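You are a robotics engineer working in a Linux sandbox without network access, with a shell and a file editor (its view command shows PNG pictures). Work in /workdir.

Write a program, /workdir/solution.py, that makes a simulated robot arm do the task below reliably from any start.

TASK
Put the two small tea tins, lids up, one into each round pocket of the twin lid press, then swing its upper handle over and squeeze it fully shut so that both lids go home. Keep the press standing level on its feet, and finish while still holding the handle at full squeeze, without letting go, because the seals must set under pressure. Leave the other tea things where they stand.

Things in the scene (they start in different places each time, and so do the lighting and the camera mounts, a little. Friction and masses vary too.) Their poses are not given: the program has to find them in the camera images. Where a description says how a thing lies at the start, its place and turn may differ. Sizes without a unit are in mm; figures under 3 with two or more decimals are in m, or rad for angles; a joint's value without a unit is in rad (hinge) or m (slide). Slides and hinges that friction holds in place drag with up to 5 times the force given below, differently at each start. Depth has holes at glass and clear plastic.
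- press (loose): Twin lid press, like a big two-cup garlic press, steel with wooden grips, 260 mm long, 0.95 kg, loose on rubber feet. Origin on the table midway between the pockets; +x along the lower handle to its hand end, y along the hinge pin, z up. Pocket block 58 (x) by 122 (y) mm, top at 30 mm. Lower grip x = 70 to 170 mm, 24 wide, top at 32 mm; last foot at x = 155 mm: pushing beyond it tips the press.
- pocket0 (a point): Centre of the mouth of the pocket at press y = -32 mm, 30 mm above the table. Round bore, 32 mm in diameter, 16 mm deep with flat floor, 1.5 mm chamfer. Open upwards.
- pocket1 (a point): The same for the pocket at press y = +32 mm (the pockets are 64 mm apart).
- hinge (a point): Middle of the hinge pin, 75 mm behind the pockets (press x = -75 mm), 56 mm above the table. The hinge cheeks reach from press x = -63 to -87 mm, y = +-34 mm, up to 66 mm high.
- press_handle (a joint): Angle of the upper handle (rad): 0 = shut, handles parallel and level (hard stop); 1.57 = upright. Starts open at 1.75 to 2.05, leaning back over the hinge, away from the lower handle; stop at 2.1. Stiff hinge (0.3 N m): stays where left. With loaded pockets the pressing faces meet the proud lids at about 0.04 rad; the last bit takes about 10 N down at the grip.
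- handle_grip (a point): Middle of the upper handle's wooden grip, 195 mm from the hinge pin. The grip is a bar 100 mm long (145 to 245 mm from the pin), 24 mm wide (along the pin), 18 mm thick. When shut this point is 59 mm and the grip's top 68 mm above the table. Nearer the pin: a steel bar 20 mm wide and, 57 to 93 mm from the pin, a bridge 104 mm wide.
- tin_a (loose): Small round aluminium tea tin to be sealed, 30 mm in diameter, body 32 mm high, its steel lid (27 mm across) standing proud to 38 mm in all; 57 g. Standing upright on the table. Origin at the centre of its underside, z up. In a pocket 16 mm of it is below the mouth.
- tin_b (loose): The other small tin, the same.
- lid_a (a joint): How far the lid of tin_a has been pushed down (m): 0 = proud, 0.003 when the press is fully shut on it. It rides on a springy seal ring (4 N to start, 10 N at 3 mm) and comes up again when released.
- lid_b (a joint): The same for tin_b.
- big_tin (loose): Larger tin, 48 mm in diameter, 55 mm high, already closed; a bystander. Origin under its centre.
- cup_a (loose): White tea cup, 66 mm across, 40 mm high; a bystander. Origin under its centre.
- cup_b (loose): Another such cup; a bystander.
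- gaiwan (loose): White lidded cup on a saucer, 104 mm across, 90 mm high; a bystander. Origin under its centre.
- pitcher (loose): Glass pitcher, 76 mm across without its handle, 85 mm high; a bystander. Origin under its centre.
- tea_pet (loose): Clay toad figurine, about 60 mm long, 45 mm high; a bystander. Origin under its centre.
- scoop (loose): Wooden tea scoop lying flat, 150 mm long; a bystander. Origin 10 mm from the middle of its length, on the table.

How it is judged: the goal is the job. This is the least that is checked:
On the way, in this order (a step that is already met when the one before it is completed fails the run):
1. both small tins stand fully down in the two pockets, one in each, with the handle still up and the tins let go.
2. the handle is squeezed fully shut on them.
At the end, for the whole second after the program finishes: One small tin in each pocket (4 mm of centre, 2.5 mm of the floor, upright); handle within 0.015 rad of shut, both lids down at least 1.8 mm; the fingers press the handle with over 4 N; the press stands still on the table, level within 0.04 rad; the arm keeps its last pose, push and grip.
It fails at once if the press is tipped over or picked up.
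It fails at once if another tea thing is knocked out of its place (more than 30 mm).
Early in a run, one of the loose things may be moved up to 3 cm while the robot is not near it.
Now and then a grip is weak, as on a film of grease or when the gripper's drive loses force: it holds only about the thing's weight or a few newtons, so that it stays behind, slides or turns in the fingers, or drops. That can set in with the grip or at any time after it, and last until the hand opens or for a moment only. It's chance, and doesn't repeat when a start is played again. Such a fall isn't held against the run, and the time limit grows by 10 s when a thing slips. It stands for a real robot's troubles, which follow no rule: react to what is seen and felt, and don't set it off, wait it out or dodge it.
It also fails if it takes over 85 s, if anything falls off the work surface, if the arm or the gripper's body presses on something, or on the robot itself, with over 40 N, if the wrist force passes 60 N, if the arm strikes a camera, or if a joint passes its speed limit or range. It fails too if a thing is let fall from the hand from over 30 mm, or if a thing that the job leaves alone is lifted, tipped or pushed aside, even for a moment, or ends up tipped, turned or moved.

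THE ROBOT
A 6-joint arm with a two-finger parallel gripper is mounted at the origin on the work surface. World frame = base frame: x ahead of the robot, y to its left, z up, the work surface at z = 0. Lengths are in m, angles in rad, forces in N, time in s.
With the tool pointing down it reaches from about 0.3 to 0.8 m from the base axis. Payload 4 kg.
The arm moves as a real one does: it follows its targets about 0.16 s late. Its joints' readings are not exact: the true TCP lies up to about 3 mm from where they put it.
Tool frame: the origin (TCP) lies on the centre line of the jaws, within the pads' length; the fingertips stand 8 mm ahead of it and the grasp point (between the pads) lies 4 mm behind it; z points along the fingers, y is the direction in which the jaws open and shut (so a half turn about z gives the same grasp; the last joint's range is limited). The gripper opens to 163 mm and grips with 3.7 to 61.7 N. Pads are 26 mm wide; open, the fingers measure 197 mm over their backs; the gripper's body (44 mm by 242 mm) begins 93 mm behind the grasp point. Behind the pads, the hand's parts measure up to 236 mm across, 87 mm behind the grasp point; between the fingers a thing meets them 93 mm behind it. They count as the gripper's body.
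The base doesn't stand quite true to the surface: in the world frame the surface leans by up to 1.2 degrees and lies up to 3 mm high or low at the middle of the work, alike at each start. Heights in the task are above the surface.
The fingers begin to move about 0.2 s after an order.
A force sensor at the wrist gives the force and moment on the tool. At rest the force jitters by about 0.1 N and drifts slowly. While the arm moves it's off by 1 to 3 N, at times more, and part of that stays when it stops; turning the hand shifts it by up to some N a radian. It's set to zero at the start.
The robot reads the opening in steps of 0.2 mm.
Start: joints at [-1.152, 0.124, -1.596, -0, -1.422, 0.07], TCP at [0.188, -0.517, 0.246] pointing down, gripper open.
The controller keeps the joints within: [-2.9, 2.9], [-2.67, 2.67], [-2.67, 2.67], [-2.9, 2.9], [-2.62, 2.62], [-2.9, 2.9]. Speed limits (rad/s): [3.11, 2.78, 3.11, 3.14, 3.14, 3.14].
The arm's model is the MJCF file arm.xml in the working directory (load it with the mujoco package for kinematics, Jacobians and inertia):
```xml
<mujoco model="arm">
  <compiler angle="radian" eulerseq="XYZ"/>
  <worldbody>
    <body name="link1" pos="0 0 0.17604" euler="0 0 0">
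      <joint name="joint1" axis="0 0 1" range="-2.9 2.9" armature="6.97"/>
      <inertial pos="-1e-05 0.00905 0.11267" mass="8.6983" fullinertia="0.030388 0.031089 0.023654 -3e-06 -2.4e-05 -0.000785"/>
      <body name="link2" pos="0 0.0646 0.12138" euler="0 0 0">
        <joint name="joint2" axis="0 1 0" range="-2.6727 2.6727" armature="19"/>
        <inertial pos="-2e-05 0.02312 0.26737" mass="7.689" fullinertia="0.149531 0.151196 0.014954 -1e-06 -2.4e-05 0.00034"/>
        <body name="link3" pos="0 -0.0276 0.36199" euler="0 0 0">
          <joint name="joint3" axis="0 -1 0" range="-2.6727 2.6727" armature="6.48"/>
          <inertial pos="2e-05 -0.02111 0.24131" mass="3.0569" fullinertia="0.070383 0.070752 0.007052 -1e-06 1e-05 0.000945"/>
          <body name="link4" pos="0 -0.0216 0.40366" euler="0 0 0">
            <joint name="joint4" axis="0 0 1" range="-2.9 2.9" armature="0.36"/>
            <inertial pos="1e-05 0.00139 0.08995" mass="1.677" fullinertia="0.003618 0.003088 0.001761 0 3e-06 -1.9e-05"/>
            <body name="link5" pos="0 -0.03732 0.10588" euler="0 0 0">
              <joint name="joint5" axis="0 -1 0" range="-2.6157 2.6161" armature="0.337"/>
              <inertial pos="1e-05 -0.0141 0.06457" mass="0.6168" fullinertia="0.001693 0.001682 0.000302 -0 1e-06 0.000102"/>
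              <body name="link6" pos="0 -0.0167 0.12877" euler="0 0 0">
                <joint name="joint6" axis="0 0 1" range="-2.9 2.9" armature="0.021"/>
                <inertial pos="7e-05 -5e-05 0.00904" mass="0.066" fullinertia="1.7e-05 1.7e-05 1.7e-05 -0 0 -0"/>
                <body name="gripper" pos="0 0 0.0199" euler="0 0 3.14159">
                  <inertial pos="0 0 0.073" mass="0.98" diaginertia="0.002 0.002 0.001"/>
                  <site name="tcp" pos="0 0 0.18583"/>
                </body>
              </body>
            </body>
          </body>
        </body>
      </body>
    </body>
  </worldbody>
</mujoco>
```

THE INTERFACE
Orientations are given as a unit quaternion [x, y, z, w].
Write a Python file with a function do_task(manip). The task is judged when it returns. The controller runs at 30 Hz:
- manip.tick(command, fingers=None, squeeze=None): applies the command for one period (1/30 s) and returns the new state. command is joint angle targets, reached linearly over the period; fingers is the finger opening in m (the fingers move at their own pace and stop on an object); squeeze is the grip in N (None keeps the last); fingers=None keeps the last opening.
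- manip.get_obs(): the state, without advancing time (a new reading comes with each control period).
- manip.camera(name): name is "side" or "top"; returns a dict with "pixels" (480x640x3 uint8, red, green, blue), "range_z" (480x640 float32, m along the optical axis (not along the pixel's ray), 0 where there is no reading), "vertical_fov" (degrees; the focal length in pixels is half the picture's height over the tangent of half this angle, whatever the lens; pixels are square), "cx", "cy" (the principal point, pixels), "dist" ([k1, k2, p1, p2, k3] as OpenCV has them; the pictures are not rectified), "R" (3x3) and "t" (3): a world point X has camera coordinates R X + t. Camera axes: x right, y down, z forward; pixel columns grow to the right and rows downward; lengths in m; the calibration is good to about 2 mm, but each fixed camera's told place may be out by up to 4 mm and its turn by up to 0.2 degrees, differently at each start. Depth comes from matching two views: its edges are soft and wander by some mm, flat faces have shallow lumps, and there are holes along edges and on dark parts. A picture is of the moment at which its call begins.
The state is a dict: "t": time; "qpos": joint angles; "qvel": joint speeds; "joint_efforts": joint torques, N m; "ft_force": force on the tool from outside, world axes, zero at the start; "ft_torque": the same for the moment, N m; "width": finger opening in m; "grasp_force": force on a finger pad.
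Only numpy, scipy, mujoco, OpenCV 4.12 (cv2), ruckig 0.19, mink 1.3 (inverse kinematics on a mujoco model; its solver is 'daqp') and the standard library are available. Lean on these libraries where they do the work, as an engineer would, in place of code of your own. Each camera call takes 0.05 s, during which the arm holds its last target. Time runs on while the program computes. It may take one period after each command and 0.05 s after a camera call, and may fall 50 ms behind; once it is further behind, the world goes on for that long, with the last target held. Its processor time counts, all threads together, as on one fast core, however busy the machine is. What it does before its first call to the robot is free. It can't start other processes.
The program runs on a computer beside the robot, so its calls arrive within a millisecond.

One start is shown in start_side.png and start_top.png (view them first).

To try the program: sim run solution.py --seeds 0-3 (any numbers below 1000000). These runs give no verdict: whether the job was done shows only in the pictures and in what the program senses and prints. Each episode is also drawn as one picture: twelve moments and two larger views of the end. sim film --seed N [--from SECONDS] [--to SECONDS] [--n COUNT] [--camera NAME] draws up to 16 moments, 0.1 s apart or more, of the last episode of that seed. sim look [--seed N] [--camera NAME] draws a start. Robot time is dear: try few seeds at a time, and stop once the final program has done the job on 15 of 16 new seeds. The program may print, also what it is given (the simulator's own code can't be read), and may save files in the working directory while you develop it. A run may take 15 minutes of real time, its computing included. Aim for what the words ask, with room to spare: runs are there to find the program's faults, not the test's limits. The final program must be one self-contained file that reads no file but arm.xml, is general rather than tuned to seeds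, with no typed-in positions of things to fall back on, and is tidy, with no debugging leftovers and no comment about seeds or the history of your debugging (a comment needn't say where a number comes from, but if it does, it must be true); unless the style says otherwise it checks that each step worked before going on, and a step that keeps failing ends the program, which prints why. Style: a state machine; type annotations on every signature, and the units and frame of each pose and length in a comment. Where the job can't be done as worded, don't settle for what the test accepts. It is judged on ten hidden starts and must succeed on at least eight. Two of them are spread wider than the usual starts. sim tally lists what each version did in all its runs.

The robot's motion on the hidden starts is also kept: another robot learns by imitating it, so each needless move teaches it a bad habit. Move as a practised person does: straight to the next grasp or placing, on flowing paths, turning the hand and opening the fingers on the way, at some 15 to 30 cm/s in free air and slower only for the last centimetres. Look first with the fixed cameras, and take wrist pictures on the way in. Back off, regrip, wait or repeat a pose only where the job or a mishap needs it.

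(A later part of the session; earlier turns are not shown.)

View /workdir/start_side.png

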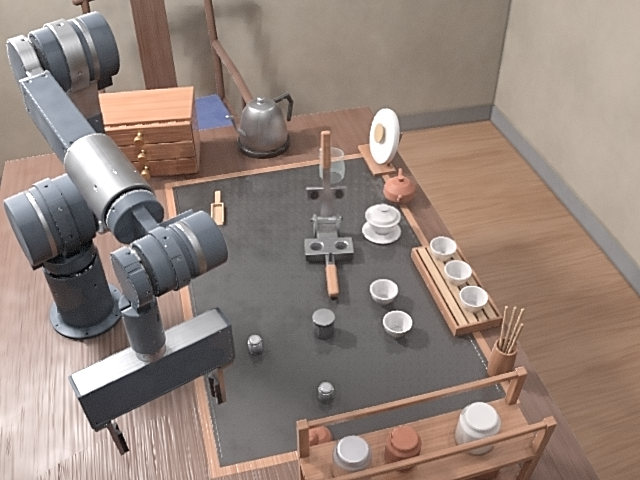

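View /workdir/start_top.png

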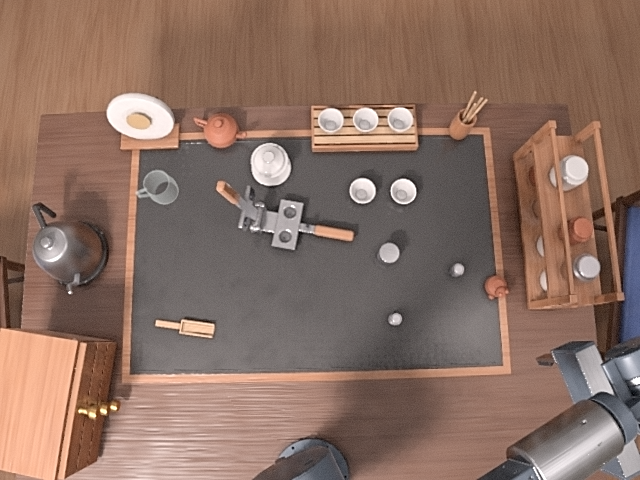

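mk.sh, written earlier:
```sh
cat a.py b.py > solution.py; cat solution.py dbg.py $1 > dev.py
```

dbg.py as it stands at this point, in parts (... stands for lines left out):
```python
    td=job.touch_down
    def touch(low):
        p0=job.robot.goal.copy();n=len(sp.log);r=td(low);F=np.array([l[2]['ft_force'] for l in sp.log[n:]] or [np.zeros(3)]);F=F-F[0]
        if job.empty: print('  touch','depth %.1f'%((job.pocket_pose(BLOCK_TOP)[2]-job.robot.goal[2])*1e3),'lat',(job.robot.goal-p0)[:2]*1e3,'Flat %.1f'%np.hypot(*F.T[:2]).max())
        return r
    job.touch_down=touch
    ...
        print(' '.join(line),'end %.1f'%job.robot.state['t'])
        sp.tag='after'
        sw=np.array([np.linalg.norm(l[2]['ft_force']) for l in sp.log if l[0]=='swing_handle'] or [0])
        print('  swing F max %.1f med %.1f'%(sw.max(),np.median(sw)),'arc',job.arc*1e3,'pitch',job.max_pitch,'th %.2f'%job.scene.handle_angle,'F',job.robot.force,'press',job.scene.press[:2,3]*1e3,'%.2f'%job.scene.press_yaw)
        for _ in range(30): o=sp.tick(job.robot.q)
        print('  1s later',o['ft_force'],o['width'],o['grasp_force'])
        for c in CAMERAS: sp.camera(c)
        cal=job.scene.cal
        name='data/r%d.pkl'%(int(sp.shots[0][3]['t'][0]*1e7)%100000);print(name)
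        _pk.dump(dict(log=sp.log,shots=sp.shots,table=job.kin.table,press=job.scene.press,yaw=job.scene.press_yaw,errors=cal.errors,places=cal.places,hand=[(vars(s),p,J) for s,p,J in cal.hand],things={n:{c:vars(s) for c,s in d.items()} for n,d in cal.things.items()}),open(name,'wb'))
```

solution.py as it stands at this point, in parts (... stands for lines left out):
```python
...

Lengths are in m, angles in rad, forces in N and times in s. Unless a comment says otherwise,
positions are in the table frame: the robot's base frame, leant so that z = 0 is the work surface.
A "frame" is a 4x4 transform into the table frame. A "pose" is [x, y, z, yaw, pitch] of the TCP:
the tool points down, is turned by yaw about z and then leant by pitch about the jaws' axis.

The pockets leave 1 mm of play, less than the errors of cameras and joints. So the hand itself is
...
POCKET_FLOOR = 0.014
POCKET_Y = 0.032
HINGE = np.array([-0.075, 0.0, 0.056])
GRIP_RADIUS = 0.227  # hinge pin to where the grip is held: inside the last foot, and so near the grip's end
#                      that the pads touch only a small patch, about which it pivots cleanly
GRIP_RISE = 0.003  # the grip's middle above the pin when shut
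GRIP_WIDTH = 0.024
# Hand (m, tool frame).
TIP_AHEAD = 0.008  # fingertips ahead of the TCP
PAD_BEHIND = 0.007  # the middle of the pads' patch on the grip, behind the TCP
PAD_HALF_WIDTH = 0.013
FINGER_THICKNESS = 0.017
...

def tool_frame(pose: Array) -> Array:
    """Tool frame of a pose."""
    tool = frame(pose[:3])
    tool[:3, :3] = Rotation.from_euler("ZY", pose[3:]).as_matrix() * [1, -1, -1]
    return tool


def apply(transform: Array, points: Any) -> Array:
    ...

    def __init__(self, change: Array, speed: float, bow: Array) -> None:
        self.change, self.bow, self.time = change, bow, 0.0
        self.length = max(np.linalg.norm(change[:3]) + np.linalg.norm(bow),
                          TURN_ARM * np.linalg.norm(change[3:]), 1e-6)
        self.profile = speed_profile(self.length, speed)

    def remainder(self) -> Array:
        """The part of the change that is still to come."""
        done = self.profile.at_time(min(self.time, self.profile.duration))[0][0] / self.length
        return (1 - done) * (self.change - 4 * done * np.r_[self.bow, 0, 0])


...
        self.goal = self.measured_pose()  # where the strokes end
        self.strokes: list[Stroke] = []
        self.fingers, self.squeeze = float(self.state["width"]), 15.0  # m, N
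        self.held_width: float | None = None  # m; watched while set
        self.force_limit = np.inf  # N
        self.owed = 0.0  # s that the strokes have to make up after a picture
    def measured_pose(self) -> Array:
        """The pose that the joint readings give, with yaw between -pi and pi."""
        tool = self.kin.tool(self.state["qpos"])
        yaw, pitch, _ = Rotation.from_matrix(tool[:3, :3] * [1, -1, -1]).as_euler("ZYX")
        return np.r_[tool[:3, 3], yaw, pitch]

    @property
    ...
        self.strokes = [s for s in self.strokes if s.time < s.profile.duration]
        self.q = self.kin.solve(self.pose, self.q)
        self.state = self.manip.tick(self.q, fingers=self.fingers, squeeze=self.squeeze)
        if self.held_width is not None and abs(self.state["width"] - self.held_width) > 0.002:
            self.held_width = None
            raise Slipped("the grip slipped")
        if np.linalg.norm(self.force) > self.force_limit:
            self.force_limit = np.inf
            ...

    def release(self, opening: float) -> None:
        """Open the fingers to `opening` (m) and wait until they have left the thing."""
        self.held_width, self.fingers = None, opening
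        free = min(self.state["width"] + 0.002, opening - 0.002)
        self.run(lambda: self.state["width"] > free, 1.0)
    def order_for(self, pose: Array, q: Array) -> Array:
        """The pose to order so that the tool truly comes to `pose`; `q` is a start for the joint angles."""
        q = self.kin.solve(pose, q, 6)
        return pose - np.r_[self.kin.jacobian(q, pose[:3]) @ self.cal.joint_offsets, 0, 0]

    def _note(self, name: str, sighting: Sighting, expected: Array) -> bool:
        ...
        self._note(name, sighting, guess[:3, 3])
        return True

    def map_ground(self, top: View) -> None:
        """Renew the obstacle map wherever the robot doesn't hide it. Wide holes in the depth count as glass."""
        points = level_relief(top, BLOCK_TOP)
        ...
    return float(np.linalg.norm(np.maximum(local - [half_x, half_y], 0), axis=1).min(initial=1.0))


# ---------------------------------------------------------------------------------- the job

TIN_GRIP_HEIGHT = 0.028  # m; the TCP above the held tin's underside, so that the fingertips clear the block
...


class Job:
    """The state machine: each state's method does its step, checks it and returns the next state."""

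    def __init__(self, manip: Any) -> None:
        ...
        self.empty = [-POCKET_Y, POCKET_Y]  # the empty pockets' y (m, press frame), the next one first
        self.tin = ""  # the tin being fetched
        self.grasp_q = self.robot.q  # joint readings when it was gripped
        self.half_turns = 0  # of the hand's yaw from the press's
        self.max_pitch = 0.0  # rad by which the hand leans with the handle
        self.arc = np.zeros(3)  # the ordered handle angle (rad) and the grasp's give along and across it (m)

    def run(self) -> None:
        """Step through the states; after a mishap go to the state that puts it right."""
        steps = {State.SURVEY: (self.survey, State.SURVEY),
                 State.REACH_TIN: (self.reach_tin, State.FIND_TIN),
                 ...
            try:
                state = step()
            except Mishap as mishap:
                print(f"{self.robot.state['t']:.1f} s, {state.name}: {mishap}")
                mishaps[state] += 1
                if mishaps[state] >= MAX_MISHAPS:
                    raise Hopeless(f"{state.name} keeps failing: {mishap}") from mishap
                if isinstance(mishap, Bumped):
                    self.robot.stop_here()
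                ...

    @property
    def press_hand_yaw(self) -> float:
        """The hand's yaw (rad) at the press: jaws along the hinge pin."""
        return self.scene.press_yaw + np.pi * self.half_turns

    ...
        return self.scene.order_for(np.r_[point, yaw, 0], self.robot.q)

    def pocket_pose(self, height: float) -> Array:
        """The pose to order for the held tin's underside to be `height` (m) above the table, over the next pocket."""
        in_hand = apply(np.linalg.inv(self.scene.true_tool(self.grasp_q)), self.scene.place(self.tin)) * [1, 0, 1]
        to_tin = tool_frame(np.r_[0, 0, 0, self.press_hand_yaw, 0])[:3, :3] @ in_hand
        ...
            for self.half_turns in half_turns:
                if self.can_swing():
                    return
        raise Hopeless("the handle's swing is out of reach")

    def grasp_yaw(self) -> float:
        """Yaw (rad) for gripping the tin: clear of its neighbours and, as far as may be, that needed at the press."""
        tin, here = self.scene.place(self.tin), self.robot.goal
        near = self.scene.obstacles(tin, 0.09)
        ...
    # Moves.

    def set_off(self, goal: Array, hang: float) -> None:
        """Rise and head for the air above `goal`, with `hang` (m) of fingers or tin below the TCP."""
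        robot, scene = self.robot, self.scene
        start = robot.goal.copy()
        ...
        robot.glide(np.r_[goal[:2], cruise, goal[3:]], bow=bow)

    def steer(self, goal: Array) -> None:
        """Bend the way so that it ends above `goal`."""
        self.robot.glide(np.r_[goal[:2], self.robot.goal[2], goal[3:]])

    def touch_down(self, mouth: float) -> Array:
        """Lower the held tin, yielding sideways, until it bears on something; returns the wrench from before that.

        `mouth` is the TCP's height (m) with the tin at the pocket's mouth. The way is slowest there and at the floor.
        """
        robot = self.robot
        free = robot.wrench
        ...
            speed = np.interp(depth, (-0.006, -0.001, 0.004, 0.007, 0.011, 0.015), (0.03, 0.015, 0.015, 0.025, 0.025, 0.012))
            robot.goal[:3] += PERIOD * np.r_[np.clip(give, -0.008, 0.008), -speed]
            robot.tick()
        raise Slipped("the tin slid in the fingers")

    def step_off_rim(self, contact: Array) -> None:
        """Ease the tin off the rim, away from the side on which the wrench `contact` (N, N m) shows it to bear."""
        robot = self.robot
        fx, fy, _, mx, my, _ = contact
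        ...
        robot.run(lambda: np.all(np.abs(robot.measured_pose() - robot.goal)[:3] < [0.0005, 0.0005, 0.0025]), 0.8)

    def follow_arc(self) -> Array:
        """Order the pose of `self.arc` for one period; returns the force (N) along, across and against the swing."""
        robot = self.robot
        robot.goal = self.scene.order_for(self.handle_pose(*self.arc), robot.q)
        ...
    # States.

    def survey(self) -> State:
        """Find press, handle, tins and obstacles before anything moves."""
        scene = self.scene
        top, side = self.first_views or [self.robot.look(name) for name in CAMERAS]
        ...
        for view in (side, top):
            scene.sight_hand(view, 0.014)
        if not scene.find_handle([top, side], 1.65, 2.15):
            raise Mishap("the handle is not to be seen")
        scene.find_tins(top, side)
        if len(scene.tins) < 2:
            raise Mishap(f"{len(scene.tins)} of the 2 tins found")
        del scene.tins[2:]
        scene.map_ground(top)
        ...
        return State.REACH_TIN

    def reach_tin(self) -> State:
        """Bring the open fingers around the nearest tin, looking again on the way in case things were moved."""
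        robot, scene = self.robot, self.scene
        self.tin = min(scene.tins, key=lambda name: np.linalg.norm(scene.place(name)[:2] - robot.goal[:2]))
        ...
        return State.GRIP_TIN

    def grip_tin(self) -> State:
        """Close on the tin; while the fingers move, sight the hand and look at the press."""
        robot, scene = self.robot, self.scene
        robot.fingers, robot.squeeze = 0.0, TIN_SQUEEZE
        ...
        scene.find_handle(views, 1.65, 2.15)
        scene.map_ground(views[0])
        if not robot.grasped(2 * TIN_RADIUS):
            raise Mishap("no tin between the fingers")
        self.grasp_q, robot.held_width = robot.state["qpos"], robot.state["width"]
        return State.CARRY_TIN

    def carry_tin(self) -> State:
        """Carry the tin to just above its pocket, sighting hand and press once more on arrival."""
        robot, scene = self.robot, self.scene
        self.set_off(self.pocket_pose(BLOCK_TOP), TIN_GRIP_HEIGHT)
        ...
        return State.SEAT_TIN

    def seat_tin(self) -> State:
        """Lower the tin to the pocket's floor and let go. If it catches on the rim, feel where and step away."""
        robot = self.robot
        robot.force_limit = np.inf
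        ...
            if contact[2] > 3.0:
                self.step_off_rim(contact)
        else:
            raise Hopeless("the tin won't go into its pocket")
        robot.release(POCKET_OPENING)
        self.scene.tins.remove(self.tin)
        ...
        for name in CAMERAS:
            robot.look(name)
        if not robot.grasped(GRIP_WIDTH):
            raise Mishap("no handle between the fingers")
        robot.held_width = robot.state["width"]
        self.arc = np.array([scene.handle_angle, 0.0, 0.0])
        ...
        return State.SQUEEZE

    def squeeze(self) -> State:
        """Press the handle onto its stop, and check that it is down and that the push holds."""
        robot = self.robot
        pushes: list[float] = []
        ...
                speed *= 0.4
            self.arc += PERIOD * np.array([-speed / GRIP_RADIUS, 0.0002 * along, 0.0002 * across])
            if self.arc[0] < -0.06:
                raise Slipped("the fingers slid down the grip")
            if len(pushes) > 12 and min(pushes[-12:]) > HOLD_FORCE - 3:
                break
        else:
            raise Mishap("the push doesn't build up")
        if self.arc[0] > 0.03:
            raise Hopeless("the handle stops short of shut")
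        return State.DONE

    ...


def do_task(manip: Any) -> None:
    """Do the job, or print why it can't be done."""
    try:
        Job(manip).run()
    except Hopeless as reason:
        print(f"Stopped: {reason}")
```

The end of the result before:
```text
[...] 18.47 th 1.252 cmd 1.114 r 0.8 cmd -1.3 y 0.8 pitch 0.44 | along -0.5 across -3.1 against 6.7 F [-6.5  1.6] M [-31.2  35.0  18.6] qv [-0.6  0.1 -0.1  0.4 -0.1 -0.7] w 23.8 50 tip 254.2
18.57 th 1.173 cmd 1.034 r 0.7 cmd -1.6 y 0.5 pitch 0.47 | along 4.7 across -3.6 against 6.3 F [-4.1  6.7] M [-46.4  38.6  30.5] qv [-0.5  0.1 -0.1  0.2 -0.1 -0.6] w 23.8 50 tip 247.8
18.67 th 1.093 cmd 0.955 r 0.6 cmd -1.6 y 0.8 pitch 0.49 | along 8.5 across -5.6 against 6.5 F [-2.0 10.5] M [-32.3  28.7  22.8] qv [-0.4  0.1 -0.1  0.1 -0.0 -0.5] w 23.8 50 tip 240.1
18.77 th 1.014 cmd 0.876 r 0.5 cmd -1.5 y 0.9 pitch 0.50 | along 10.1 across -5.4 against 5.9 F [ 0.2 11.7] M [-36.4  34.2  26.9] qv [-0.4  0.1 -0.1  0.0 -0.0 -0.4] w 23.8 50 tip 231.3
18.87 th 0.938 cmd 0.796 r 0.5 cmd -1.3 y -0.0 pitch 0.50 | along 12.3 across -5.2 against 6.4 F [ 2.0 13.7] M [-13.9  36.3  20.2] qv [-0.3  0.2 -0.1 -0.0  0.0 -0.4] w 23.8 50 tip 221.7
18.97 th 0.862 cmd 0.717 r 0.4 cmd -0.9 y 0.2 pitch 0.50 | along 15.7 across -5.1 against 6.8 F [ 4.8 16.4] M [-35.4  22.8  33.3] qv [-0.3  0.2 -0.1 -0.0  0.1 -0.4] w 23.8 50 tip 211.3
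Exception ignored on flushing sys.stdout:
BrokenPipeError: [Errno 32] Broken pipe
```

```bash
cd /workdir; python - <<'E'
s=open('a.py').read()
s=s.replace('''A "pose" is [x, y, z, yaw, pitch] of the TCP:
the tool points down, is turned by yaw about z and then leant by pitch about the jaws' axis.''','''A "pose" is [x, y, z, yaw] of the TCP, with
the tool pointing down and turned by yaw about z.''')
s=s.replace('''    tool = frame(pose[:3])
    tool[:3, :3] = Rotation.from_euler("ZY", pose[3:]).as_matrix() * [1, -1, -1]
    return tool
''','''    return frame(pose[:3], pose[3]) * [1, -1, -1, 1]
''')
s=s.replace('''GRIP_RADIUS = 0.227  # hinge pin to where the grip is held: inside the last foot, and so near the grip's end
#                      that the pads touch only a small patch, about which it pivots cleanly
''','''# The grip is held inside the last foot, but so near its end that it pivots on a small patch of the pads.
GRIP_RADIUS = 0.227  # from the hinge pin
''')
s=s.replace("PAD_BEHIND = 0.007","PAD_BEHIND = 0.009").replace("GRIP_WIDTH = 0.024\n","GRIP_WIDTH = 0.024\nLOWER_GRIP_TOP = 0.032\n")
open('a.py','w').write(s)

s=open('b.py').read()
s=s.replace('''        yaw, pitch, _ = Rotation.from_matrix(tool[:3, :3] * [1, -1, -1]).as_euler("ZYX")
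        return np.r_[tool[:3, 3], yaw, pitch]''','''        return np.r_[tool[:3, 3], np.arctan2(tool[1, 0], tool[0, 0])]''')
s=s.replace('''max(np.linalg.norm(change[:3]) + np.linalg.norm(bow),
                          TURN_ARM * np.linalg.norm(change[3:]), 1e-6)''','''max(np.linalg.norm(change[:3]) + np.linalg.norm(bow), TURN_ARM * abs(change[3]), 1e-6)''')
s=s.replace("np.r_[self.bow, 0, 0]","np.r_[self.bow, 0]")
s=s.replace("@ self.cal.joint_offsets, 0, 0]","@ self.cal.joint_offsets, 0]")
s=s.replace('''        self.held_width: float | None = None  # m; watched while set''','''        self.least_width = 0.0  # m; if the fingers close further, they have lost their thing''')
s=s.replace('''        if self.held_width is not None and abs(self.state["width"] - self.held_width) > 0.002:
            self.held_width = None
            raise Slipped("the grip slipped")''','''        if self.state["width"] < self.least_width - 1e-3:
            self.least_width = 0.0
            raise Slipped("the thing has left the fingers")''')
s=s.replace("self.held_width, self.fingers = None, opening","self.least_width, self.fingers = 0.0, opening")
s=s.replace('''    def map_ground(''','''    def pocket_rise(self, top: View, y: float) -> float | None:
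        """How far (m) the contents of the pocket at press `y` (m) stand above the block; None if hidden."""
        block = self.guess(top, "press", BLOCK_TOP, self.press_yaw)
        grid = np.stack(np.meshgrid(*[np.linspace(-0.005, 0.005, 4)] * 2, [0.0]), -1).reshape(-1, 3)
        if top.covered(top.project(apply(block, 3 * grid + [0, y, 0.02])), top.robot_mask).any():
            return None
        rises = []
        for points in (grid + [0, y, 0.02], np.r_[grid * [3, 1, 1], grid - [0.035, 0, 0]]):
            points = apply(block, points)
            pixels = top.project(points)
            u, v = np.rint(pixels).astype(int).T
            known = (top.depth[v, u] > 0) & ~top.covered(pixels, top.robot_mask)
            if known.sum() < 6:
                return None
            stretch = top.depth[v, u] / (points @ top.rot[2] + top.shift[2])
            rises.append(np.median((top.eye[2] + stretch * (points[:, 2] - top.eye[2]))[known]))
        return float(rises[0] - rises[1])

    def map_ground(''')
s=s[:s.index('# ---------------------------------------------------------------------------------- the job')]
open('b.py','w').write(s)
E
cat > c.py <<'E'
# ---------------------------------------------------------------------------------- the job

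TIN_GRIP_HEIGHT = 0.028  # m; the TCP above the held tin's underside, so that the fingertips clear the block
TIN_OPENING, POCKET_OPENING, HANDLE_OPENING = 0.054, 0.044, 0.052  # m
TIN_SQUEEZE, SWING_SQUEEZE, HOLD_SQUEEZE = 15.0, 45.0, 60.0  # N
FLANGE_BEHIND = 0.186  # m from the TCP to where the wrist moment is measured
BUMP_FORCE = 12.0  # N in what should be free air
RIM_FORCE, FLOOR_FORCE = 9.0, 4.0  # N at which the tin counts as caught on the rim, or as down
SWING_SPEED, SQUEEZE_SPEED = 0.18, 0.011  # m/s at the grip
STOP_FORCE = 19.0  # N down at the grip: more than the seals and the stiffest hinge take
HOLD_FORCES = (22.0, 36.0)  # N; the final push stays between these
MAX_MISHAPS = 5  # in any one state


class State(Enum):
    SURVEY = auto()
    REACH_TIN = auto()
    GRIP_TIN = auto()
    CARRY_TIN = auto()
    SEAT_TIN = auto()
    FIND_TIN = auto()
    REACH_HANDLE = auto()
    SWING_HANDLE = auto()
    SQUEEZE = auto()
    FIND_HANDLE = auto()
    DONE = auto()


class Job:
    """The state machine: each state's method does its step, checks it and returns the next state."""

    def __init__(self, manip: Any) -> None:
        self.kin = Kinematics()
        state = manip.get_obs()
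        shots = {name: manip.camera(name) for name in CAMERAS}
        views = [View(name, shot, state["qpos"], state["width"], self.kin) for name, shot in shots.items()]
        a, b, _ = np.mean([fit_surface(view.relief(0.0)) for view in views], axis=0)
        self.kin.table = frame([0, 0, -a * Calibration.MID_REACH])
        self.kin.table[:3, :3] = Rotation.from_rotvec([b, -a, 0]).as_matrix()
        self.first_views = [View(name, shot, state["qpos"], state["width"], self.kin) for name, shot in shots.items()]
        self.robot, self.scene = Robot(manip, self.kin), Scene(self.kin)
        self.home = self.robot.goal.copy()  # a pose at which the arm hides nothing
        self.empty = [-POCKET_Y, POCKET_Y]  # the empty pockets' y (m, press frame), the next one first
        self.tin = ""  # the tin being fetched
        self.grasp_q, self.grasp_width = self.robot.q, 0.0  # joint readings and opening (m) when it was gripped
        self.half_turns = 0  # of the hand's yaw from the press's
        self.arc = np.zeros(3)  # the ordered handle angle (rad) and the hand's give along and across the handle (m)

    def run(self) -> None:
        """Step through the states; after a mishap go to the state that puts it right."""
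        steps = {State.SURVEY: (self.survey, State.SURVEY),
                 State.REACH_TIN: (self.reach_tin, State.FIND_TIN),
                 State.GRIP_TIN: (self.grip_tin, State.FIND_TIN),
                 State.CARRY_TIN: (self.carry_tin, State.FIND_TIN),
                 State.SEAT_TIN: (self.seat_tin, State.FIND_TIN),
                 State.FIND_TIN: (self.find_tin, State.FIND_TIN),
                 State.REACH_HANDLE: (self.reach_handle, State.FIND_HANDLE),
                 State.SWING_HANDLE: (self.swing_handle, State.FIND_HANDLE),
                 State.SQUEEZE: (self.squeeze, State.FIND_HANDLE),
                 State.FIND_HANDLE: (self.find_handle, State.FIND_HANDLE)}
        state, mishaps = State.SURVEY, Counter()
        while state is not State.DONE:
            step, remedy = steps[state]
            try:
                state = step()
            except Mishap as mishap:
                print(f"{self.robot.state['t']:.1f} s, {state.name}: {mishap}")
                mishaps[state] += 1
                if mishaps[state] >= MAX_MISHAPS:
                    raise Hopeless(f"{state.name} keeps failing: {mishap}") from mishap
                if isinstance(mishap, Bumped):
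                    self.robot.stop_here()
                self.robot.force_limit = np.inf
                state = remedy

    # Poses.

    @property
    def press_hand_yaw(self) -> float:
        """The hand's yaw (rad) at the press: jaws along the hinge pin."""
        return self.scene.press_yaw + np.pi * self.half_turns

    def order(self, point: Array, yaw: float) -> Array:
        """The pose to order for the TCP to come to `point` (m)."""
        return self.scene.order_for(np.r_[point, yaw], self.robot.q)

    def pocket_pose(self, height: float) -> Array:
        """The pose to order for the held tin's underside to be `height` (m) above the table, over the next pocket."""
        in_hand = apply(np.linalg.inv(self.scene.true_tool(self.grasp_q)), self.scene.place(self.tin)) * [1, 0, 1]
        if self.grasp_width - self.robot.state["width"] > 0.0018:  # it has slid down and hangs by its lid
            in_hand[2] = TIN_HEIGHT + TIP_AHEAD - LID_PROUD / 2
        to_tin = apply(tool_frame(np.r_[0, 0, 0, self.press_hand_yaw]), in_hand)
        return self.order(apply(self.scene.press, [0, self.empty[0], height]) - to_tin, self.press_hand_yaw)

    def handle_pose(self, angle: float, along: float = 0.0, across: float = 0.0) -> Array:
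        """The pose to order for holding the grip at `angle` (rad), giving way `along` and `across` it (m)."""
        pads = apply(self.scene.press, grip_point(angle, GRIP_RADIUS + along, GRIP_RISE, across))
        return self.order(pads - [0, 0, PAD_BEHIND], self.press_hand_yaw)

    def measured_arc(self) -> Array:
        """Where the pads truly are, in the terms of `handle_pose`."""
        pads = apply(self.scene.true_tool(self.robot.state["qpos"]), [0, 0, -PAD_BEHIND])
        x, y, z = apply(np.linalg.inv(self.scene.press), pads) - HINGE
        return np.array([np.arctan2(z, x) - GRIP_RISE / GRIP_RADIUS, np.hypot(x, z) - GRIP_RADIUS, y])

    def can_swing(self) -> bool:
        """Whether the whole swing lies within reach and well within the joints' ranges."""
        q = self.robot.q
        for angle in np.linspace(0, self.scene.handle_angle, 4):
            pose = np.r_[apply(self.scene.press, grip_point(angle)), self.press_hand_yaw]
            for share in (0.33, 0.67, 1.0):
                q = self.kin.solve(self.robot.goal + share * (pose - self.robot.goal), q, 8)
            if (np.abs(self.kin.tool(q) - tool_frame(pose)).max() > 1e-3
                    or np.any(np.abs(q) > self.kin.model.jnt_range[:, 1] - 0.15)):
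                return False
        return True

    def grasp_yaw(self) -> float:
        """Yaw (rad) for gripping the tin: clear of its neighbours and, as far as may be, that needed at the press."""
        tin, here = self.scene.place(self.tin), self.robot.goal
        near = self.scene.obstacles(tin, 0.09)
        near = near[np.linalg.norm(near[:, :2] - tin[:2], axis=1) > TIN_RADIUS + 0.011]
        tall = self.scene.obstacles(tin, 0.2)
        tall = tall[tall[:, 2] > TIN_GRIP_HEIGHT - BODY_NEAR_Z - 0.025]
        bearing = np.arctan2(tin[1], tin[0])

        def cost(yaw: float) -> float:
            fingers = clearance(near, tin, yaw, PAD_HALF_WIDTH, TIN_OPENING / 2 + FINGER_THICKNESS)
            body = clearance(tall, tin, yaw, BODY_HALF_X, BODY_HALF_Y)
            return (abs(yaw - self.press_hand_yaw) + 0.5 * abs(yaw - here[3]) + 100 * (abs(bearing - yaw) > 2.7)
                    + 300 * max(0.02 - fingers, 0) + 200 * max(0.035 - body, 0))

        return min(self.press_hand_yaw + np.linspace(-2.0, 2.0, 33), key=cost)

    # Moves.

    def set_off(self, goal: Array, hang: float) -> None:
        """Rise and head for the air above `goal`, with `hang` (m) of fingers or tin below the TCP."""
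        robot, scene = self.robot, self.scene
        start = robot.goal.copy()
        ends = apply(np.linalg.inv(scene.press), [start[:3], goal[:3]])
        by_press = np.linalg.norm(ends[:, :2], axis=1) < 0.08
        bow = np.zeros(3)
        if by_press.sum() == 1:  # keep in front of the raised handle
            far = ends[~by_press][0]
            bow = scene.press[:3, 0] * np.clip(0.25 * abs(far[1]) - 0.5 * far[0], 0, 0.15)
        share = np.linspace(0, 1, 14)[:, None]
        path = start[:2] + share * (goal - start)[:2] + 4 * share * (1 - share) * bow[:2]
        cruise = max(scene.height_along(path), POCKET_FLOOR + TIN_HEIGHT) + 0.018 + hang
        if start[2] < cruise:
            clear = max(scene.height_along(path[:1]), (POCKET_FLOOR + TIN_HEIGHT) * by_press[0]) + hang
            robot.glide_to_height(cruise)
            robot.run(lambda: robot.pose[2] > clear - 0.018)
        robot.force_limit = BUMP_FORCE
        robot.glide(np.r_[goal[:2], max(cruise, goal[2]), goal[3]], bow=bow)

    def steer(self, goal: Array) -> None:
        """Bend the way so that it ends above `goal`."""
        self.robot.glide(np.r_[goal[:2], self.robot.goal[2], goal[3]])

    def touch_down(self, mouth: float) -> Array:
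        """Lower the held tin, yielding sideways, until it bears on something; returns the wrench from before that.

        `mouth` is the TCP's height (m) with the tin at the pocket's mouth. The way is slowest there and at the floor.
        """
        robot = self.robot
        free = robot.wrench
        while (depth := mouth - robot.goal[2]) < 0.026:
            force = robot.force - free[:3]
            if force[2] > (FLOOR_FORCE if depth > 0.012 else RIM_FORCE):
                robot.stop_here()
                return free
            if np.linalg.norm(force) < 1.5:
                free += 0.15 * (robot.wrench - free)
            give = 0.0015 * force[:2] * max(1 - 1.2 / max(np.linalg.norm(force[:2]), 1e-6), 0)  # m/s
            speed = np.interp(1000 * depth, (-6, -1, 4, 7, 11, 15), (0.03, 0.015, 0.015, 0.025, 0.025, 0.012))
            robot.goal[:3] += PERIOD * np.r_[np.clip(give, -0.008, 0.008), -speed]
            robot.tick()
        raise Slipped("the tin slid in the fingers")

    def step_off_rim(self, contact: Array) -> None:
        """Ease the tin off the rim, away from the side on which the wrench `contact` (N, N m) shows it to bear."""
        robot = self.robot
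        fx, fy, _, mx, my, _ = contact
        lever = FLANGE_BEHIND + TIN_GRIP_HEIGHT
        away = np.array([my + lever * fx, lever * fy - mx]) + 0.003 * np.array([fx, fy])
        robot.glide(robot.goal + np.r_[0.002 * away / np.linalg.norm(away), 0.004, 0])
        robot.finish()
        robot.run(lambda: np.all(np.abs(robot.measured_pose() - robot.goal)[:3] < [0.0005, 0.0005, 0.0025]), 0.8)

    def follow_arc(self) -> Array:
        """Order the pose of `self.arc` for one period; returns the force (N) along, across and against the swing."""
        self.robot.goal = self.handle_pose(*self.arc)
        self.robot.tick()
        angle = self.measured_arc()[0]
        fx, fy, fz = self.scene.press[:3, :3].T @ self.robot.force
        return np.array([fx * np.cos(angle) + fz * np.sin(angle), fy, fz * np.cos(angle) - fx * np.sin(angle)])

    def withdraw_until(self, seen: Callable[[View, View], bool]) -> bool:
        """Go on, and then towards the start pose, until the two cameras' views satisfy `seen`."""
        robot = self.robot
        for homeward in (False, True):
            if homeward:
                self.set_off(self.home, TIP_AHEAD)
            robot.finish(np.inf if homeward else 0.0)
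            while True:
                arrived = robot.time_left == 0
                if seen(robot.look("top"), robot.look("side")):
                    robot.brake()
                    return True
                if arrived:
                    break
                robot.dwell(0.3)
        return False

    def check_pockets(self, top: View) -> None:
        """Make sure that a seated tin shows in each pocket that was filled and that the robot doesn't hide."""
        for y in {-POCKET_Y, POCKET_Y} - set(self.empty):
            rise = self.scene.pocket_rise(top, y)
            self.rises.append(rise)

    rises = []

    # States.

    def survey(self) -> State:
        """Find press, handle, tins and obstacles before anything moves."""
        scene = self.scene
        top, side = self.first_views or [self.robot.look(name) for name in CAMERAS]
        self.first_views = []
        scene.find_press(top, side)
        for view in (side, top):
            scene.sight_hand(view, 0.014)
        if not scene.find_handle([top, side], 1.65, 2.15):
            raise Mishap("the handle is not to be seen")
        scene.find_tins(top, side)
        if len(scene.tins) < 2:
            raise Mishap(f"{len(scene.tins)} of the 2 tins found")
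        del scene.tins[2:]
        scene.map_ground(top)
        turns = (self.robot.goal[3] - scene.press_yaw) / np.pi
        for self.half_turns in sorted({int(np.floor(turns)), int(np.ceil(turns))}, key=lambda n: abs(n - turns)):
            if self.can_swing():
                break
        else:
            raise Hopeless("the handle's swing is out of reach")
        tins_y = np.mean([apply(np.linalg.inv(scene.press), scene.place(name))[1] for name in scene.tins])
        self.empty.sort(key=lambda y: y * tins_y)
        return State.REACH_TIN

    def reach_tin(self) -> State:
        """Bring the open fingers around the nearest tin, looking again on the way in case things were moved."""
        robot, scene = self.robot, self.scene
        self.tin = min(scene.tins, key=lambda name: np.linalg.norm(scene.place(name)[:2] - robot.goal[:2]))
        yaw = self.grasp_yaw()

        def grasp() -> Array:
            return self.order(scene.place(self.tin) + [0, 0, TIN_GRIP_HEIGHT], yaw)

        self.set_off(grasp(), TIP_AHEAD)
        robot.fingers = TIN_OPENING
        robot.finish(1.0)
        top = robot.look("top")
        scene.sight_hand(top)
        scene.map_ground(top)
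        if scene.shows(top, self.tin):
            scene.track_tin(top, self.tin)
        robot.tick()
        yaw = self.grasp_yaw()
        self.steer(grasp())
        robot.finish(0.4)
        side = robot.look("side")
        scene.sight_hand(side)
        if scene.shows(side, self.tin):
            scene.track_tin(side, self.tin)
        self.steer(grasp())
        robot.finish(0.25)
        robot.glide(grasp(), 0.13)
        robot.finish()
        return State.GRIP_TIN

    def grip_tin(self) -> State:
        """Close on the tin; while the fingers move, sight the hand and look at the press."""
        robot, scene = self.robot, self.scene
        robot.fingers, robot.squeeze = 0.0, TIN_SQUEEZE
        robot.dwell(0.1)
        views = []
        for name in CAMERAS:
            views.append(robot.look(name))
            scene.sight_hand(views[-1])
            scene.track_press(views[-1])
        scene.find_handle(views, 1.65, 2.15)
        scene.map_ground(views[0])
        self.check_pockets(views[0])
        if not robot.grasped(2 * TIN_RADIUS):
            raise Mishap("no tin between the fingers")
        self.grasp_q, self.grasp_width, robot.least_width = robot.state["qpos"], robot.state["width"], 0.022
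        return State.CARRY_TIN

    def carry_tin(self) -> State:
        """Carry the tin to just above its pocket, sighting hand and press once more on arrival."""
        robot, scene = self.robot, self.scene
        self.set_off(self.pocket_pose(BLOCK_TOP), TIN_GRIP_HEIGHT)
        robot.finish(0.2)
        robot.glide(self.pocket_pose(BLOCK_TOP + 0.007), 0.10)
        robot.finish(0.4)
        for name in CAMERAS:
            view = robot.look(name)
            scene.sight_hand(view)
            if name == "top":
                scene.track_press(view)
        self.steer(self.pocket_pose(BLOCK_TOP))
        robot.finish(0.1)
        return State.SEAT_TIN

    def seat_tin(self) -> State:
        """Lower the tin to the pocket's floor and let go. If it catches on the rim, feel where and step away."""
        robot = self.robot
        robot.force_limit = np.inf
        mouth = self.pocket_pose(BLOCK_TOP)[2]
        for _ in range(8):
            free = self.touch_down(mouth)
            if robot.goal[2] < mouth - 0.005:
                break
            contact = robot.dwell(0.2) - free
            if contact[2] > 3.0:
                self.step_off_rim(contact)
        else:
            raise Hopeless("the tin won't go into its pocket")
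        robot.release(POCKET_OPENING)
        self.scene.tins.remove(self.tin)
        self.empty.pop(0)
        if self.empty:
            top = robot.look("top")
            self.scene.track_tin(top, self.scene.tins[0])
            self.scene.map_ground(top)
        return State.REACH_TIN if self.empty else State.REACH_HANDLE

    def find_tin(self) -> State:
        """Stop, open the hand and find the tin that was missed or lost."""
        robot, scene = self.robot, self.scene
        robot.brake()
        if robot.least_width:
            raise Hopeless("the carried tin ran into something")
        robot.release(TIN_OPENING)
        robot.glide_to_height(max(robot.goal[2], 0.08))

        def seen(top: View, side: View) -> bool:
            if scene.shows(side, self.tin) and scene.track_tin(side, self.tin):
                return True
            known = scene.tins
            scene.find_tins(top, side)
            if len(scene.tins) >= len(self.empty):
                scene.map_ground(top)
                return True
            scene.tins = known
            return False

        if not self.withdraw_until(seen):
            raise Hopeless("the lost tin stands nowhere to be seen")
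        return State.REACH_TIN

    def reach_handle(self) -> State:
        """Slide the open fingers over the grip and close them, with a last look at the pockets."""
        robot, scene = self.robot, self.scene
        grasp = self.handle_pose(scene.handle_angle)
        if robot.goal[2] < grasp[2]:
            robot.glide_to_height(grasp[2])
            robot.run(lambda: robot.pose[2] > min(0.075, grasp[2] - 0.001))
            robot.fingers = HANDLE_OPENING
            robot.run(lambda: robot.pose[2] > grasp[2] - 0.16)
        robot.force_limit = BUMP_FORCE
        robot.glide(np.r_[grasp[:2], robot.goal[2], grasp[3]], 0.22)
        robot.finish(0.3)
        robot.glide(grasp, 0.15)
        robot.finish(0.05)
        robot.force_limit = np.inf
        robot.fingers, robot.squeeze = 0.0, SWING_SQUEEZE
        self.check_pockets(robot.look("top"))
        if not robot.grasped(GRIP_WIDTH):
            raise Mishap("no handle between the fingers")
        robot.least_width, robot.force_limit = robot.state["width"] - 0.002, 45.0
        self.arc = np.array([scene.handle_angle, 0.0, 0.0])
        return State.SWING_HANDLE

    def swing_handle(self) -> State:
        """Swing the handle onto the lids, letting its grip pivot between the pads.

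        The hand also leans along the handle, so that the hinge's drag can't slide or lift the press.
        """
        start = self.arc[0]
        if start < 0.06:
            return State.SQUEEZE
        profile = speed_profile((start - 0.03) * GRIP_RADIUS, SWING_SPEED, SQUEEZE_SPEED)
        drag = 4.0  # N, smoothed
        if start > 1.0:
            self.arc[1] -= 0.0012
        for time in np.arange(PERIOD, profile.duration, PERIOD):
            self.arc[0] = start - profile.at_time(time)[0][0] / GRIP_RADIUS
            along, across, against = self.follow_arc()
            drag += 0.15 * (against - drag)
            lean = min(np.clip(1.5 * drag + 4, 10, 18), max(drag, 2) * np.tan(min(self.arc[0], 1.5)))  # N
            self.arc[1:] += PERIOD * 0.0005 * np.array([along - lean, across])
        return State.SQUEEZE

    def squeeze(self) -> State:
        """Press the handle onto its stop, and check that it is down and that the push holds."""
        robot = self.robot
        robot.squeeze = HOLD_SQUEEZE
        on_stop, steady = False, 0.0  # s
        for _ in range(round(6 / PERIOD)):
            along, across, push = self.follow_arc()
            pads = self.measured_arc()
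            if grip_point(pads[0])[2] - PAD_BEHIND - TIP_AHEAD < LOWER_GRIP_TOP + 0.001:
                robot.stop_here()
                raise Slipped("the fingers slid down the grip")
            if push > STOP_FORCE and not on_stop:
                on_stop, self.arc[0] = True, max(self.arc[0], pads[0] - 0.0005 / GRIP_RADIUS)
            low, high = HOLD_FORCES
            speed = 0.0005 * (np.clip(push, low + 3, high - 3) - push) if on_stop else SQUEEZE_SPEED
            self.arc += PERIOD * np.array([-speed / GRIP_RADIUS, 0.0003 * along, 0.0003 * across])
            steady = steady + PERIOD if low < push < high else 0.0
            if steady > 0.4:
                if pads[0] > 0.03:
                    raise Mishap("the handle stops short of shut")
                return State.DONE
        raise Slipped("the push doesn't hold")

    def find_handle(self) -> State:
        """Let go, draw back from the handle and see where it stands."""
        robot, scene = self.robot, self.scene
        robot.brake()
        lowest = max(self.measured_arc()[0] - 0.15, 0.0)
        robot.release(HANDLE_OPENING)
        robot.glide_to_height(max(robot.goal[2], 0.16))
        robot.run(lambda: robot.pose[2] > 0.10)
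        robot.glide(np.r_[apply(scene.press, [0.24, 0, 0])[:2], robot.goal[2:]])

        def seen(top: View, side: View) -> bool:
            for view in (top, side):
                scene.track_press(view)
            return scene.find_handle([top, side], lowest, 2.15)

        if not self.withdraw_until(seen):
            raise Hopeless("the handle is not to be seen")
        return State.REACH_HANDLE


def do_task(manip: Any) -> None:
    """Do the job, or print why it can't be done."""
    try:
        Job(manip).run()
    except Hopeless as reason:
        print(f"Stopped: {reason}")
E
echo 'cat a.py b.py c.py > solution.py; cat solution.py dbg.py $1 > dev.py' > mk.sh
python - <<'E'
s=open('dbg.py').read()
s=s.replace("'pitch',job.max_pitch,","'meas',job.measured_arc()*1e3,'rises',[r and round(r*1e3) for r in job.rises],'turns',job.half_turns,")
s=s.replace("        cal=job.scene.cal\n","""        cal=job.scene.cal
        v=View('top',sp.shots[-2][3],o['qpos'],o['width'],job.kin);g=job.scene.guess(v,'press',.03,job.scene.press_yaw);r=fit_outline(v,BLOCK_OUTLINE,g,.02,.12)
        if r: print('  slid',g[:3,:3].T@(r.point-g[:3,3])*1e3,'%.3f %.2f'%(r.turn,r.match))
""")
s=s.replace("'lat',(job","'w %.1f>%.1f'%(job.grasp_width*1e3,job.robot.state['width']*1e3),'lat',(job")
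open('dbg.py','w').write(s)
E
sh mk.sh; sim run dev.py --seeds 0,6,2
```

```text
seed 0: ran (28.29 s, 0.26 s of it while the program computed)
  peaks (forces smoothed over 0.04 s; joint_speed as a share of its limit): {'wrist_N': 30.6, 'joint_speed': 0.63}
  printed:
    3.6 s, CARRY_TIN: the thing has left the fingers
      touch depth 16.5 w 28.5>28.5 lat [0.2 0. ] Flat 2.2
      touch depth 16.3 w 28.5>28.5 lat [0.1 0. ] Flat 1.5
    DONE
    survey@0.1 reach_tin@0.1 grip_tin@2.7 carry_tin@3.1 find_tin@3.6 reach_tin@5.0 grip_tin@6.7 carry_tin@7.1 seat_tin@9.8 reach_tin@11.5 grip_tin@14.1 carry_tin@14.5 seat_tin@16.8 reach_handle@18.4 swing_handle@20.5 squeeze@23.3 end 25.8
      swing F max 19.3 med 9.9 arc [-28.4   2.2  -2.3] meas [-18.8   1.   -0.4] rises [23, 22, 21] turns 0 th 2.00 F [-2.5  2.7 28.1] press [476.5 -35.7] -2.24
      1s later [-1.4  2.7 27.5] 0.023595 59.99104142189026
      slid [-0.7  0.4  0. ] -0.004 0.98
    data/r91471.pkl
seed 6: stopped at 17.27 s: the force at the wrist passed 60 N (17.27 s, 0.19 s of it while the program computed)
  peaks (forces smoothed over 0.04 s; joint_speed as a share of its limit): {'wrist_N': 64.5, 'joint_speed': 0.41}
  printed:
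      touch depth 15.6 w 28.5>28.5 lat [0.  0.1] Flat 2.1
      touch depth 15.3 w 28.5>28.5 lat [-0.   0.2] Flat 2.5
    17.2 s, SWING_HANDLE: the hand met something
    survey@0.1 reach_tin@0.1 grip_tin@2.5 carry_tin@2.9 seat_tin@5.4 reach_tin@7.0 grip_tin@9.3 carry_tin@9.7 seat_tin@12.2 reach_handle@13.7 swing_handle@15.8 find_handle@17.2 end 17.3
      swing F max 59.3 med 6.2 arc [1082.2   -9.3    0.7] meas [1217.5   -8.1    0.5] rises [23, 23, 21] turns 0 th 2.07 F [ 8.  44.6 84.4] press [610.9 -20.9] -2.03
seed 2: stopped at 37.46 s: the program stopped with an error, or used up its computing time (37.46 s, 0.19 s of it while the program computed)
  peaks (forces smoothed over 0.04 s; joint_speed as a share of its limit): {'wrist_N': 52.53, 'joint_speed': 0.45}
  printed:
    Traceback (most recent call last):
      File "/workdir/dev.py", line 1312, in do_task
        _pk.dump(dict(log=sp.log,shots=sp.shots,table=job.kin.table,press=job.scene.press,yaw=job.scene.press_yaw,errors=cal.errors,places=cal.places,hand=[(vars(s),p,J) for s,p,J in cal.hand],things={n:{c:vars(s) for c,s in d.items()} for n,d in cal.things.items()}),open(name,'wb'))
        ~~~~~~~~^^^^^^^^^^^^^^^^^^^^^^^^^^^^^^^^^^^^^^^^^^^^^^^^^^^^^^^^^^^^^^^^^^^^^^^^^^^^^^^^^^^^^^^^^^^^^^^^^^^^^^^^^^^^^^^^^^^^^^^^^^^^^^^^^^^^^^^^^^^^^^^^^^^^^^^^^^^^^^^^^^^^^^^^^^^^^^^^^^^^^^^^^^^^^^^^^^^^^^^^^^^^^^^^^^^^^^^^^^^^^^^^^^^^^^^^^^^^^^^^^^^^^^^^^^^^^^^^^^^^^^^^^^^^
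    OSError: [Errno 27] File too large
      touch depth 0.7 w 28.5>28.5 lat [0.4 0.1] Flat 2.8
      touch depth 16.0 w 28.5>28.5 lat [0.  0.2] Flat 0.9
      touch depth 0.8 w 28.5>28.5 lat [ 0.2 -0. ] Flat 3.2
      touch depth 15.9 w 28.5>28.5 lat [ 0. -0.] Flat 1.5
    21.8 s, SWING_HANDLE: the hand met something
    26.4 s, SWING_HANDLE: the hand met something
    32.1 s, SWING_HANDLE: the hand met something
    Stopped the handle is not to be seen
    survey@0.1 reach_tin@0.1 grip_tin@2.8 carry_tin@3.3 seat_tin@6.4 reach_tin@9.1 grip_tin@12.1 carry_tin@12.5 seat_tin@15.4 reach_handle@18.6 swing_handle@20.7 find_handle@21.8 reach_handle@23.9 swing_handle@26.0 find_handle@26.4 reach_handle@29.0 swing_handle@31.7 find_handle@32.1 end 36.3
      swing F max 67.5 med 6.6 arc [1203.5   -0.9   -0.3] meas [ 211.6  620.9 -140.2] rises [21, 15, 17, 34, 37, 37, 56] turns 0 th 1.34 F [-0.1  0.2  0.1] press [537.6 163.7] -1.87
      1s later [0.1 0.1 0.1] 0.051975 0.0
      slid [-17.1   8.3   0. ] -0.001 0.18
    data/r48483.pkl
seed 0 drawn, picture: /workdir/pics/film_21_0.png
seed 2 drawn, picture: /workdir/pics/film_21_2.png
seed 6 drawn, picture: /workdir/pics/film_21_6.png
3 run
```

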